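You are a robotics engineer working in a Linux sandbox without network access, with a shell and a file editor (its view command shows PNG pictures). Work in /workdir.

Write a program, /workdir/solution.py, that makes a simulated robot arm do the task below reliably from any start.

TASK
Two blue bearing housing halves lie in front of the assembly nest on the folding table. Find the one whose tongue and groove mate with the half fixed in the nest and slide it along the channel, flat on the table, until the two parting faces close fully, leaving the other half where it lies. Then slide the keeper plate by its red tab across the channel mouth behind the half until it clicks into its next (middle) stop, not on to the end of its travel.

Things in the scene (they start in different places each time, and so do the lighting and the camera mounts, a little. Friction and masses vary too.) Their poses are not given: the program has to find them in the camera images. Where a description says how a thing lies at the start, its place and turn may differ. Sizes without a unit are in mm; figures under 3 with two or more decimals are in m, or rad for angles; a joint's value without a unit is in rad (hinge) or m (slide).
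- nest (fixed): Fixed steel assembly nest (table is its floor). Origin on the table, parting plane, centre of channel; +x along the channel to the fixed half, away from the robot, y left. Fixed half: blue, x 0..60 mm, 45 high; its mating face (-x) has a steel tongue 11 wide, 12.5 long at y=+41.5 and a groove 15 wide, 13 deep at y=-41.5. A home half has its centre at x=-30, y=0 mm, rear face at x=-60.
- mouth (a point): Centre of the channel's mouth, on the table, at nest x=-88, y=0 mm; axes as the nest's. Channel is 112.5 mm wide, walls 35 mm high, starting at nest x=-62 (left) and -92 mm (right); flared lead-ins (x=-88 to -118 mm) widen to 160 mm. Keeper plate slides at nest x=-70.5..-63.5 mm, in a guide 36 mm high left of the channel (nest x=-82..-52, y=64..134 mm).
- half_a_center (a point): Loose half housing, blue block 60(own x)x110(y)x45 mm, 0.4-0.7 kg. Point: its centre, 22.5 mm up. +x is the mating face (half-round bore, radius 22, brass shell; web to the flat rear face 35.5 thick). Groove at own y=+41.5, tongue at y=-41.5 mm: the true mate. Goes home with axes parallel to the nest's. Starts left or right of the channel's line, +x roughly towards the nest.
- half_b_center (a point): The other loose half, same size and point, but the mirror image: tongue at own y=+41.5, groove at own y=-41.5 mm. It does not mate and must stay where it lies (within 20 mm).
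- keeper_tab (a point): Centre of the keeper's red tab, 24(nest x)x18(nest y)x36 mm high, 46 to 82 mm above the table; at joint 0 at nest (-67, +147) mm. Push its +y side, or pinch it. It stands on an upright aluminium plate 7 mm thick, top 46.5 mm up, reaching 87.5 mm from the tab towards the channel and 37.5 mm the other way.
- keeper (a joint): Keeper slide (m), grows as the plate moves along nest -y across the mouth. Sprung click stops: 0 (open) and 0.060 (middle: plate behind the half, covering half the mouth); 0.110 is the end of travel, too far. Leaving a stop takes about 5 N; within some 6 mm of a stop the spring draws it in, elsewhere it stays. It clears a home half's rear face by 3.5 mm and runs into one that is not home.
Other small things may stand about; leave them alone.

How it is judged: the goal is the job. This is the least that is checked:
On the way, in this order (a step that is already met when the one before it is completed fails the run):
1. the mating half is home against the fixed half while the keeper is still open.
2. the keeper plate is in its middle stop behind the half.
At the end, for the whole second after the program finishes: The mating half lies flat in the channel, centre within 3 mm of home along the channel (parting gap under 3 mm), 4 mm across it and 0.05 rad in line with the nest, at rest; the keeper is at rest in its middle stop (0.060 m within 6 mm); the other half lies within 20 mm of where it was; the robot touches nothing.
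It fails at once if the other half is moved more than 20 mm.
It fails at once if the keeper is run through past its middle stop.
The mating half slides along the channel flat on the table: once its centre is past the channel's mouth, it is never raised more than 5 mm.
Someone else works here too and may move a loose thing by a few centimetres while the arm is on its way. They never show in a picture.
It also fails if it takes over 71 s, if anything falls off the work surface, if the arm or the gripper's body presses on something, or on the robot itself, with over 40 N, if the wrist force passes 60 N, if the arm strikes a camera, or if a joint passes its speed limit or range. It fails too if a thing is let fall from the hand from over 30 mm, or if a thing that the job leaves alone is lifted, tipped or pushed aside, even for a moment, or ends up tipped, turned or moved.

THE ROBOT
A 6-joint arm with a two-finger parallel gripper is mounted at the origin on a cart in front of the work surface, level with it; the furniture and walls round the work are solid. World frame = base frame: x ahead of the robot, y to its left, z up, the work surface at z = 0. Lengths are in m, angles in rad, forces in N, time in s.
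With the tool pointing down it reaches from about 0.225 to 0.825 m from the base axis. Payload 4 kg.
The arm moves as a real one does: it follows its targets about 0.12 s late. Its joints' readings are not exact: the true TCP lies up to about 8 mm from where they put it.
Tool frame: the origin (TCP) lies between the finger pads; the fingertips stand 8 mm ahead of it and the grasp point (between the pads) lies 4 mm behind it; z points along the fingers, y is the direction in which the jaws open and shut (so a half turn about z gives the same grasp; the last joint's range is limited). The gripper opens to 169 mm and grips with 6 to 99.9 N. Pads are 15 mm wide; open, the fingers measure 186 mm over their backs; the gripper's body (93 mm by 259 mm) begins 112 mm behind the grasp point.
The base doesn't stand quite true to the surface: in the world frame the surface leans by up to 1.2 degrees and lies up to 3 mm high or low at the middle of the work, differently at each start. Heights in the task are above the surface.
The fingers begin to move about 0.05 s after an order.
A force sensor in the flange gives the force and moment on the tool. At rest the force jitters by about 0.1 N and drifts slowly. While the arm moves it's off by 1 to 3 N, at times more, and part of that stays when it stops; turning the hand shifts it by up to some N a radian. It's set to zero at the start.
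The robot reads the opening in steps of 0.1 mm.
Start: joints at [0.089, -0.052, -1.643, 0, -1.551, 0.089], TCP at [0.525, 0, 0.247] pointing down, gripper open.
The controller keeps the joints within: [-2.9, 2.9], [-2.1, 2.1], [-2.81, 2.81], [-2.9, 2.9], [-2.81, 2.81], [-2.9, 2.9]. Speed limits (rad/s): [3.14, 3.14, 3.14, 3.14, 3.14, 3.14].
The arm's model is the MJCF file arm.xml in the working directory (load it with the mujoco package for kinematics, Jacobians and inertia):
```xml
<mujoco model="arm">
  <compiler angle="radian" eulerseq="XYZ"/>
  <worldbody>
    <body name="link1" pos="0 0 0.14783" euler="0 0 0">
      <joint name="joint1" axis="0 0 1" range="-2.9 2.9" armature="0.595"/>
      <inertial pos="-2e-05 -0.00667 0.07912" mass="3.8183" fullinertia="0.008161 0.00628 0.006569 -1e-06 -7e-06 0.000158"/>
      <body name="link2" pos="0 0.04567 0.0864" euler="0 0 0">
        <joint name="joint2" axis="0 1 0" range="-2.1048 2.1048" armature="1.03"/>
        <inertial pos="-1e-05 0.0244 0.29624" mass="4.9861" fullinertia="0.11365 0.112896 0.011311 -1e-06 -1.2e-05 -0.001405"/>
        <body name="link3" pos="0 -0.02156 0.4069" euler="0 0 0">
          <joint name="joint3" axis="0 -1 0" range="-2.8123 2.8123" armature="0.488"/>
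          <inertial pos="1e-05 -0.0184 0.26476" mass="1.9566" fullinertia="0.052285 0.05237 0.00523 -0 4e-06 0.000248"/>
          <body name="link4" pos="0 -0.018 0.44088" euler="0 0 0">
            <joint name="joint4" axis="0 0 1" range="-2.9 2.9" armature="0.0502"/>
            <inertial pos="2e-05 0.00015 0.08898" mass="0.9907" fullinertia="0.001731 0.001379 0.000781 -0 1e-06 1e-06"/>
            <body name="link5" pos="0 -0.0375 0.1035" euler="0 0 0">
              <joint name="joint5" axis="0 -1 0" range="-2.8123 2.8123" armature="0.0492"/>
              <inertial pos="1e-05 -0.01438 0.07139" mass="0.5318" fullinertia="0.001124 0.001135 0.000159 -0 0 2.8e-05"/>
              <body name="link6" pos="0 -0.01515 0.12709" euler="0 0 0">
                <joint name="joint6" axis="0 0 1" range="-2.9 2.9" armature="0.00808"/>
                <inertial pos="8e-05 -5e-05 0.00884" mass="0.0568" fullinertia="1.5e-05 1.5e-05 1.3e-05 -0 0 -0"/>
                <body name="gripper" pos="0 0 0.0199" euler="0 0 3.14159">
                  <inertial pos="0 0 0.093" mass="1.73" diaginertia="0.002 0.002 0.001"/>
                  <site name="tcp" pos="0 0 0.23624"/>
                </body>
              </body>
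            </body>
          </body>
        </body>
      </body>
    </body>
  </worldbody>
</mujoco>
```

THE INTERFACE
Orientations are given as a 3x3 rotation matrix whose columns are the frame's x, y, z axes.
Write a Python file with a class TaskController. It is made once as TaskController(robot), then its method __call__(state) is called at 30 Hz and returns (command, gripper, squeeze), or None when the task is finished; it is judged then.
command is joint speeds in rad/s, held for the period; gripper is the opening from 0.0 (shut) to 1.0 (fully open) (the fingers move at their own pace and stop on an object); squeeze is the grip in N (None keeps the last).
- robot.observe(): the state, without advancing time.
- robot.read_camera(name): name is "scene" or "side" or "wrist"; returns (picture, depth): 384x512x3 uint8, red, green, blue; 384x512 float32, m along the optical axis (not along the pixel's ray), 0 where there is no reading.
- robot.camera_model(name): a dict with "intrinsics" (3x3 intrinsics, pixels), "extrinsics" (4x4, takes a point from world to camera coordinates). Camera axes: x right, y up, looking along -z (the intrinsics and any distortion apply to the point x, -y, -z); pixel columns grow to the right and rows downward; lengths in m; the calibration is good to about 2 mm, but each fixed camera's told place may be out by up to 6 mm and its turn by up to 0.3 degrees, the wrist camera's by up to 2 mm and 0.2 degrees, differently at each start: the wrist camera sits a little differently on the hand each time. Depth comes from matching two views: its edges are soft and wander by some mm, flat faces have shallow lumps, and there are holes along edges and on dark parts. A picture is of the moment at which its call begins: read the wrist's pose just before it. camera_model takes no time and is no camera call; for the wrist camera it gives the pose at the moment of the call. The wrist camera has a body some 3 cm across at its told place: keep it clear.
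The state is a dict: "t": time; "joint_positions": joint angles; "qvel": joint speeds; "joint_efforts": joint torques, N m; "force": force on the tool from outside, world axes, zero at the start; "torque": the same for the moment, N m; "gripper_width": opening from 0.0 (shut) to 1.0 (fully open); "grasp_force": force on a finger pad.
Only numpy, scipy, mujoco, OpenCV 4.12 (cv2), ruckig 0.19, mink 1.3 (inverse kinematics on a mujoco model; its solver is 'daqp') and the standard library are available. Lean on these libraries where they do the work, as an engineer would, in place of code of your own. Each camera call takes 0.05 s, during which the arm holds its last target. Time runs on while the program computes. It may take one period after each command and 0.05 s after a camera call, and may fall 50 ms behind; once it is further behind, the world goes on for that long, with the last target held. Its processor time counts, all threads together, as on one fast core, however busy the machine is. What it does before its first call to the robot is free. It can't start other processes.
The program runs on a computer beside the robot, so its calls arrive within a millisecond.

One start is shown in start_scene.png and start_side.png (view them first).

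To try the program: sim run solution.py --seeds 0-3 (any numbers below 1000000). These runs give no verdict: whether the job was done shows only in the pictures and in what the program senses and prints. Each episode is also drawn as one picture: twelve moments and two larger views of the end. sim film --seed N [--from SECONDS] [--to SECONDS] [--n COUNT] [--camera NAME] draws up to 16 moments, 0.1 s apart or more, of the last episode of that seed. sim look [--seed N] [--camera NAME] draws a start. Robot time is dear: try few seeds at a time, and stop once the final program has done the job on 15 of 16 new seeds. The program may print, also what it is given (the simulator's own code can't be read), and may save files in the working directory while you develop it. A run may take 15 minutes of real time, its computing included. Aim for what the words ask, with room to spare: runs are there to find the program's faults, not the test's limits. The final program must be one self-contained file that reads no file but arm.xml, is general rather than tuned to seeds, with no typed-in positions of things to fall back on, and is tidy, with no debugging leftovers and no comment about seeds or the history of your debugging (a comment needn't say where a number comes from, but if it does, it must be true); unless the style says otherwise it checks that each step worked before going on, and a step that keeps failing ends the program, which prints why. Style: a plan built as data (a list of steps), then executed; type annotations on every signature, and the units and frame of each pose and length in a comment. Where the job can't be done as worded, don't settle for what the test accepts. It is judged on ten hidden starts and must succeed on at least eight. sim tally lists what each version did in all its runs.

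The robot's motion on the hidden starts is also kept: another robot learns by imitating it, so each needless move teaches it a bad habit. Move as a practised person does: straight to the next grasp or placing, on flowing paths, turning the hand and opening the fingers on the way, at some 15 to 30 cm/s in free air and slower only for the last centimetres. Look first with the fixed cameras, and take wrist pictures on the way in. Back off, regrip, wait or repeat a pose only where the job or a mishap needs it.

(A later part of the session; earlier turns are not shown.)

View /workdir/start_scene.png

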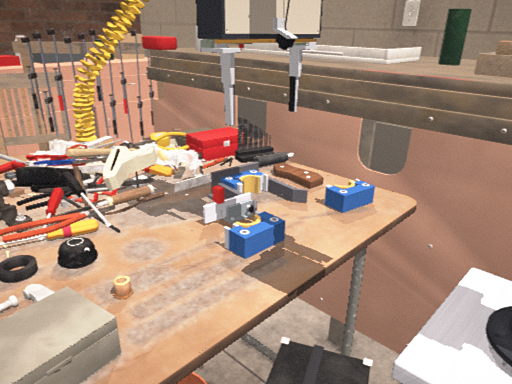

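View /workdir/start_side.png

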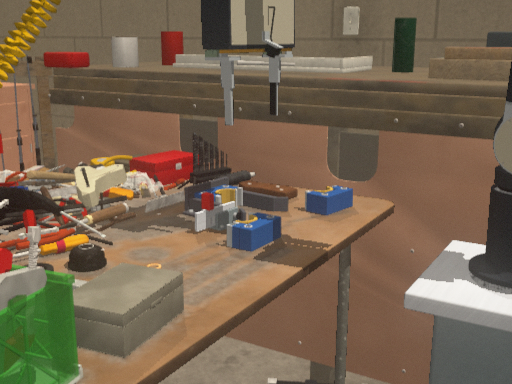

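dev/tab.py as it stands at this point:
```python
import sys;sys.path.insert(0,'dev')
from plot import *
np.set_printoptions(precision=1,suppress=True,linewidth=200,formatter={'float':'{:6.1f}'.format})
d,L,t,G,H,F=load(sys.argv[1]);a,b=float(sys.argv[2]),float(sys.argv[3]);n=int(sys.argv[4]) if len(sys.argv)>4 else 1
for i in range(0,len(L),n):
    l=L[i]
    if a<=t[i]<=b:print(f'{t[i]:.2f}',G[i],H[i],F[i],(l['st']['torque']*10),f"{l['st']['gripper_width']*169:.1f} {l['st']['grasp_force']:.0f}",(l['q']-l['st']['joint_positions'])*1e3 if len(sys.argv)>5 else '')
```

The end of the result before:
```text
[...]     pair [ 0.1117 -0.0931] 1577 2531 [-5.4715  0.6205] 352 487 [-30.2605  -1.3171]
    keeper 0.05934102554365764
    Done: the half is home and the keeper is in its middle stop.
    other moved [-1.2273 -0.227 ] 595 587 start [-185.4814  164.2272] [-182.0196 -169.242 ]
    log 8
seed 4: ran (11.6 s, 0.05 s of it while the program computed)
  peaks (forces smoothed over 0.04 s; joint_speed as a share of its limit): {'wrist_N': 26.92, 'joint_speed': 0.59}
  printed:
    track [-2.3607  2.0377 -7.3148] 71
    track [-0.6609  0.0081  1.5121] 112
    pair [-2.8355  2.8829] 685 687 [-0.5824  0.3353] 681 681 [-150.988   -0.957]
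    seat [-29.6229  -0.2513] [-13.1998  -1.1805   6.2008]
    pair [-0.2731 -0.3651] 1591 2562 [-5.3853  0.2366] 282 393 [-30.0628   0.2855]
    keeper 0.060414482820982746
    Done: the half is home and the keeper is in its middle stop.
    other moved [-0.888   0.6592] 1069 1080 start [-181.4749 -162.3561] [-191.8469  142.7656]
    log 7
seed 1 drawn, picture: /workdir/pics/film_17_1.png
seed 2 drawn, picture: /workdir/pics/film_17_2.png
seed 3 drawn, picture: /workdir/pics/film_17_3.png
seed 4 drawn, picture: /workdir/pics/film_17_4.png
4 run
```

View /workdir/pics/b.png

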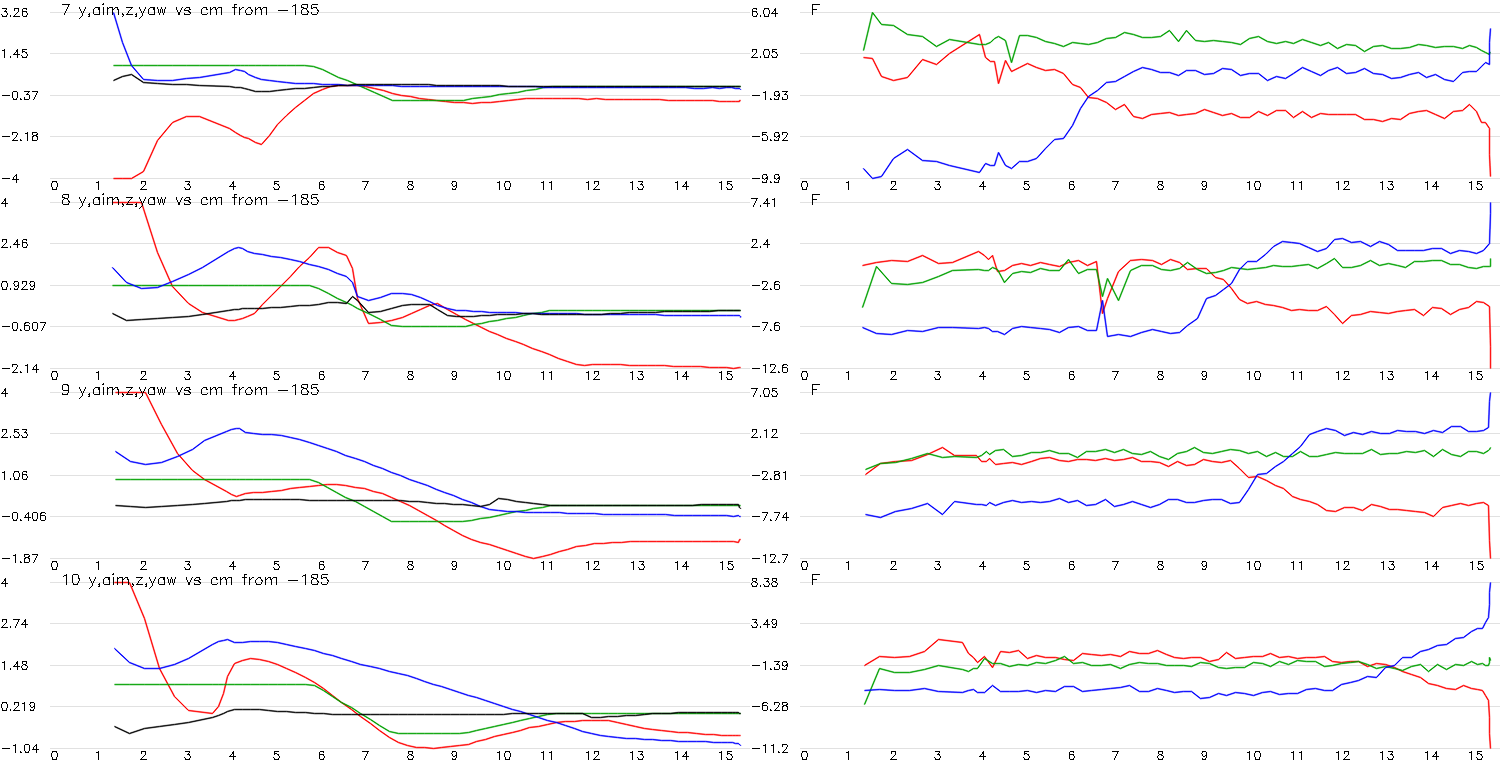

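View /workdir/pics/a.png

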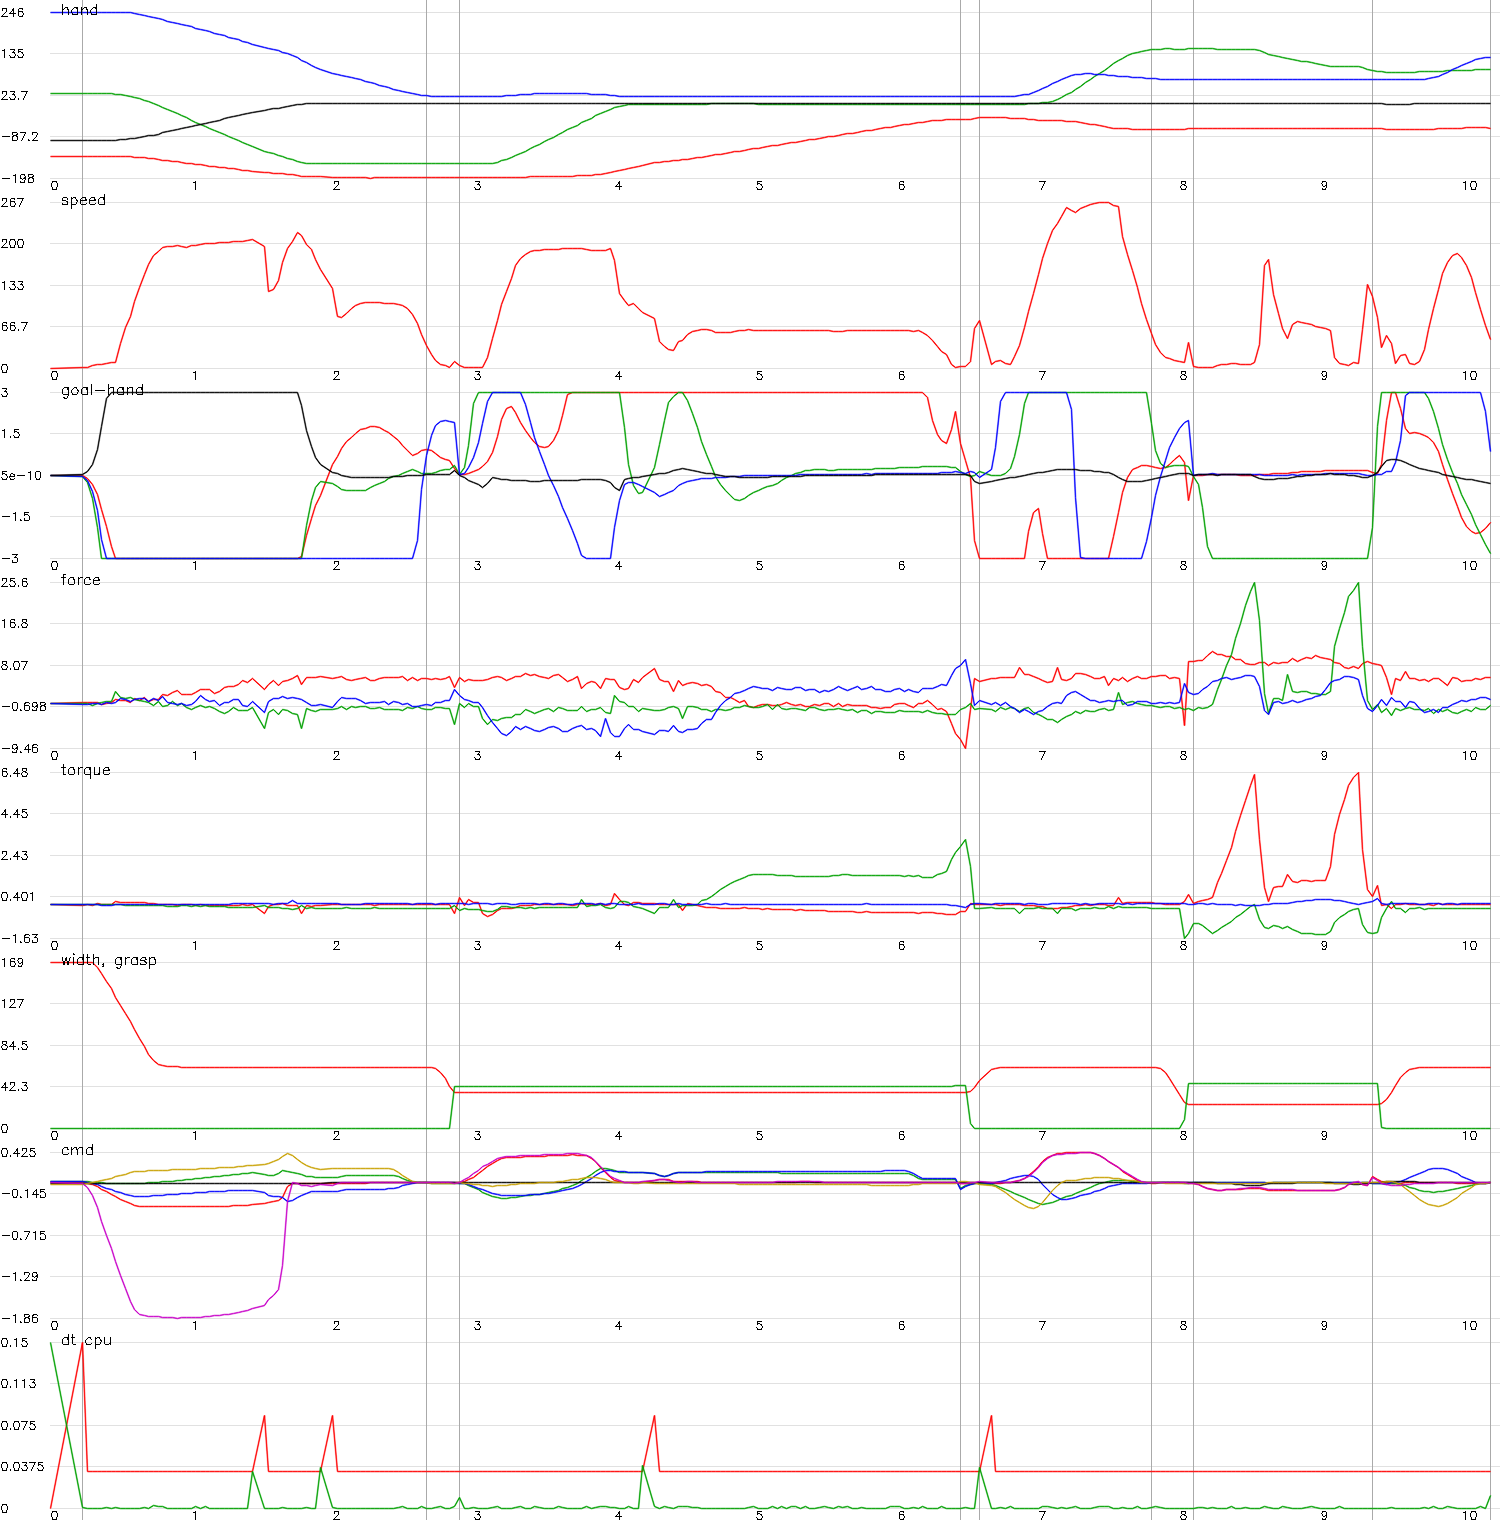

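```bash
cd /workdir; python dev/tab.py 9 7.9 10.0 1
```

View /workdir/pics/film_17_1.png

```text
7.90 [ -67.0  147.0   66.0    0.0] [ -67.6  146.1   64.1   -0.1] [  -5.2    6.2    2.8] [   2.0  -17.9    0.1] 26.4 8 
7.93 [ -67.0  147.0   66.0    0.0] [ -66.2  146.2   64.1   -0.1] [   6.6    7.7    2.4] [   6.2  -14.3   -0.0] 23.7 45 
7.97 [ -66.2  146.1   64.1   -0.1] [ -66.2  146.1   64.1   -0.1] [   6.6    6.4    1.3] [   1.0  -10.1    0.0] 23.7 45 
8.00 [ -66.2  145.8   64.1   -0.1] [ -66.2  146.1   64.1   -0.1] [   6.3    6.9    2.1] [   1.6   -9.7    0.0] 23.7 45 
8.03 [ -66.2  145.0   64.1   -0.1] [ -66.2  146.1   64.1   -0.1] [   6.5    6.6    2.1] [   2.0  -10.3    0.1] 23.7 45 
8.07 [ -66.2  143.5   64.1   -0.1] [ -66.2  146.1   64.1   -0.1] [   7.2    7.2    2.7] [   2.5  -12.2    0.2] 23.7 45 
8.10 [ -66.2  141.7   64.1   -0.1] [ -66.2  146.1   64.1   -0.1] [   7.2    6.9    3.7] [   2.7  -12.6    0.1] 23.7 45 
8.13 [ -66.2  139.7   64.1   -0.1] [ -66.2  146.1   64.1   -0.1] [   7.4    7.5    3.7] [   2.7  -13.2   -0.0] 23.7 45 
8.17 [ -66.2  137.7   64.1   -0.1] [ -66.2  146.0   64.1   -0.1] [   7.1   10.8    4.9] [  11.5  -11.2   -0.1] 23.7 45 
8.20 [ -66.2  135.7   64.1   -0.1] [ -66.2  145.8   64.1   -0.1] [   6.8   13.8    5.1] [  17.4   -9.8   -0.3] 23.7 45 
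8.23 [ -66.2  133.7   64.1   -0.1] [ -66.2  145.6   64.1   -0.1] [   6.3   17.1    5.6] [  24.7   -8.1   -0.4] 23.7 45 
8.27 [ -66.2  131.7   64.1   -0.1] [ -66.2  145.4   64.1   -0.1] [   5.4   20.1    6.2] [  32.6   -6.3   -0.5] 23.7 45 
8.30 [ -66.2  129.7   64.1   -0.1] [ -66.2  145.2   64.1   -0.1] [   5.1   23.5    7.5] [  40.7   -4.7   -0.6] 23.7 45 
8.33 [ -66.2  127.7   64.1   -0.1] [ -66.1  144.8   64.1   -0.1] [   5.0   26.3    7.7] [  47.5   -3.1   -0.6] 23.7 45 
8.37 [ -66.2  125.7   64.1   -0.1] [ -66.1  144.6   64.0   -0.1] [   4.1   29.8    8.7] [  55.3   -1.5   -0.8] 23.7 45 
8.40 [ -66.2  123.7   64.1   -0.1] [ -66.1  144.3   64.0   -0.0] [   4.6   33.1    8.8] [  62.4   -0.4   -0.8] 23.7 45 
8.43 [ -66.2  121.7   64.1   -0.1] [ -66.1  144.0   64.0   -0.0] [   4.1   35.6    9.2] [  70.3    0.6   -1.1] 23.7 45 
8.47 [ -66.2  119.7   64.1   -0.1] [ -66.1  143.8   64.0   -0.0] [   3.7   40.2    8.2] [  75.7    1.8   -1.3] 23.7 45 
8.50 [ -66.2  117.7   64.1   -0.1] [ -66.1  143.5   64.0   -0.1] [   3.9   42.9    9.3] [  86.9    3.3   -1.4] 23.7 45 
8.53 [ -66.2  115.7   64.1   -0.1] [ -66.1  142.3   64.0   -0.0] [   4.3   34.7    6.0] [  44.2   -4.2   -1.2] 23.7 45 
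8.57 [ -66.2  113.7   64.1   -0.1] [ -66.2  134.7   64.2    0.0] [   4.9    8.0   -4.6] [   5.3   -9.4   -1.0] 23.7 45 
8.60 [ -66.2  111.7   64.1   -0.1] [ -66.2  127.8   64.2   -0.1] [   4.4    9.7   -5.7] [  10.4   -9.7   -0.0] 23.7 45 
8.63 [ -66.2  109.7   64.1   -0.1] [ -66.2  123.3   64.2   -0.0] [   4.4    6.5   -4.2] [   8.1   -9.7   -0.1] 23.7 45 
8.67 [ -66.2  107.7   64.1   -0.1] [ -66.2  120.6   64.2   -0.0] [   4.3    9.2   -4.0] [  11.3  -10.2   -0.1] 23.7 45 
8.70 [ -66.2  105.7   64.1   -0.1] [ -66.3  118.9   64.2   -0.0] [   5.0    8.7   -4.0] [  11.3  -11.5   -0.3] 23.7 45 
8.73 [ -66.2  103.7   64.1   -0.1] [ -66.3  117.2   64.1   -0.1] [   5.4   11.9   -3.4] [  15.5  -10.4   -0.2] 23.7 45 
8.77 [ -66.2  101.7   64.1   -0.1] [ -66.3  114.6   64.1   -0.1] [   5.2    9.6   -2.3] [  12.9  -10.4    0.1] 23.7 45 
8.80 [ -66.2   99.7   64.1   -0.1] [ -66.3  112.2   64.1   -0.1] [   4.6   10.4   -2.2] [  14.1  -10.7    0.2] 23.7 45 
8.83 [ -66.2   97.7   64.1   -0.1] [ -66.3  109.7   64.1   -0.1] [   4.7   10.3   -1.3] [  14.2  -11.1   -0.2] 23.7 45 
8.87 [ -66.2   95.7   64.1   -0.1] [ -66.3  107.2   64.1   -0.1] [   4.4   10.2   -1.0] [  14.2  -11.4   -0.1] 23.7 45 
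8.90 [ -66.2   93.7   64.1   -0.1] [ -66.3  104.8   64.1   -0.1] [   4.7   10.1   -1.0] [  14.3  -11.9    0.0] 23.7 45 
8.93 [ -66.2   91.7   64.1   -0.1] [ -66.3  102.4   64.1   -0.1] [   4.7   10.4   -1.6] [  14.4  -12.3    0.0] 23.7 45 
8.97 [ -66.2   89.7   64.1   -0.1] [ -66.4  100.1   64.1   -0.0] [   5.1   10.2    0.1] [  22.1  -11.4   -0.2] 23.7 45 
9.00 [ -66.2   88.0   64.1   -0.1] [ -66.4   99.5   64.1   -0.0] [   5.7   21.6   -0.0] [  41.2  -10.7   -0.7] 23.7 45 
9.03 [ -66.2   86.8   64.1   -0.1] [ -66.4   99.3   64.1   -0.0] [   7.2   25.5    0.4] [  52.1  -12.8   -1.1] 23.7 45 
9.07 [ -66.2   86.3   64.1   -0.1] [ -66.4   99.1   64.1   -0.0] [   7.8   29.7    1.1] [  60.6  -14.4   -1.2] 23.7 45 
9.10 [ -66.2   86.1   64.1   -0.1] [ -66.4   98.9   64.1   -0.0] [   7.7   32.3    2.2] [  67.1  -13.6   -1.5] 23.7 45 
9.13 [ -66.2   86.1   64.1   -0.1] [ -66.4   98.8   64.1   -0.0] [   7.7   34.3    3.2] [  71.4  -13.0   -1.6] 23.7 45 
9.17 [ -66.2   85.5   64.1   -0.1] [ -66.4   98.8   64.1   -0.0] [   7.6   35.1    4.0] [  73.8  -12.9   -1.6] 23.7 45 
9.20 [ -66.2   84.8   64.1   -0.1] [ -66.4   98.7   64.1   -0.0] [   8.0   36.0    4.5] [  75.0  -12.5   -1.7] 23.7 45 
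9.23 [ -66.2   84.1   64.1   -0.1] [ -66.4   98.7   64.1   -0.0] [   7.9   36.7    4.6] [  76.0  -12.3   -1.7] 23.7 45 
9.27 [ -66.2   83.5   64.1   -0.1] [ -66.4   98.6   64.1   -0.0] [   7.8   37.5    4.0] [  77.8  -11.3   -1.8] 23.7 45 
9.30 [ -66.2   82.8   64.1   -0.1] [ -66.4   98.6   64.1   -0.0] [   7.3   38.3    3.8] [  79.6  -10.3   -1.7] 23.7 45 
9.33 [ -66.2   82.1   64.1   -0.1] [ -66.4   98.6   64.1   -0.0] [   7.0   39.2    3.3] [  81.8   -9.3   -1.9] 23.7 45 
9.37 [ -66.2   81.5   64.1   -0.1] [ -66.4   98.4   64.1   -0.0] [   6.9   38.3    2.7] [  79.4   -9.4   -1.7] 23.7 45 
9.40 [ -66.2   80.8   64.1   -0.1] [ -66.4   98.0   64.1   -0.0] [   6.7   39.5    1.4] [  76.9   -9.6   -1.8] 23.7 45 
9.43 [ -66.2   80.1   64.1   -0.1] [ -66.4   94.4   64.2   -0.0] [   5.8   17.3   -4.7] [  23.0  -12.4   -0.3] 23.7 45 
9.47 [ -66.3   84.3   64.2   -0.0] [ -66.4   88.5   64.2   -0.0] [   5.4    6.4  -10.9] [   5.6  -13.7    0.1] 23.7 45 
9.50 [ -66.4   86.4   64.2   -0.0] [ -66.4   84.7   64.2    0.0] [   4.8   14.2   -6.6] [  35.9   -9.0   -0.6] 23.7 45 
9.53 [ -66.4   87.4   64.2   -0.0] [ -66.7   84.2   64.3    0.0] [   3.5    6.6   -1.2] [   0.7   -3.6    0.2] 24.7 0 
9.57 [ -66.4   87.9   64.2   -0.0] [ -68.1   83.7   64.6    0.1] [   1.5    7.4    1.9] [   0.9    0.1    0.1] 29.1 0 
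9.60 [ -66.4   87.9   64.3   -0.0] [ -69.2   83.7   64.5    0.0] [   1.5    7.0   -0.7] [   0.4   -0.1    0.2] 35.7 0 
9.63 [ -66.4   87.9   64.6   -0.0] [ -69.4   83.8   64.6   -0.1] [   1.6    6.9    0.2] [   0.4   -0.3   -0.1] 43.2 0 
9.67 [ -66.4   87.9   65.4   -0.0] [ -68.9   84.1   64.6   -0.1] [   1.7    7.1   -0.6] [   1.0   -0.2   -0.0] 51.1 0 
9.70 [ -66.4   87.9   67.0   -0.0] [ -68.3   84.4   64.6   -0.1] [   1.5    6.9    0.6] [   0.6   -0.1    0.2] 56.6 0 
9.73 [ -66.4   87.9   69.5   -0.0] [ -67.8   84.8   64.6   -0.1] [   2.2    7.1    0.5] [   0.9   -1.2    0.2] 59.4 0 
9.77 [ -66.4   87.9   72.8   -0.0] [ -67.9   85.2   64.5   -0.2] [   1.3    6.6   -0.0] [   0.4   -0.2    0.1] 60.7 0 
9.80 [ -66.4   87.9   77.1   -0.0] [ -67.8   85.6   64.8   -0.2] [   0.6    6.4   -1.0] [   0.4   -0.0    0.2] 61.3 0 
9.83 [ -66.4   87.9   82.1   -0.0] [ -67.7   86.0   65.9   -0.2] [   1.4    6.5   -1.8] [   0.5   -0.3    0.2] 61.7 0 
9.87 [ -66.4   87.9   87.8   -0.0] [ -67.4   86.5   68.1   -0.2] [   1.5    6.5   -2.0] [   0.5   -0.5    0.2] 61.8 0 
9.90 [ -66.4   87.9   93.7   -0.0] [ -67.2   86.9   71.3   -0.2] [   1.0    6.7   -1.9] [   0.5   -0.2    0.2] 62.0 0 
9.93 [ -66.4   87.9   99.6   -0.0] [ -66.8   87.3   75.4   -0.2] [   1.8    7.0   -1.9] [   0.6   -0.2    0.1] 62.0 0 
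9.97 [ -66.4   87.9  105.4   -0.0] [ -66.4   87.7   80.4   -0.1] [   1.0    6.9   -2.1] [   0.4   -0.2    0.2] 62.0 0 
10.00 [ -66.4   87.9  110.6   -0.0] [ -65.9   88.0   85.9   -0.1] [   2.0    7.1   -1.1] [   0.5   -0.3    0.1] 62.0 0
```

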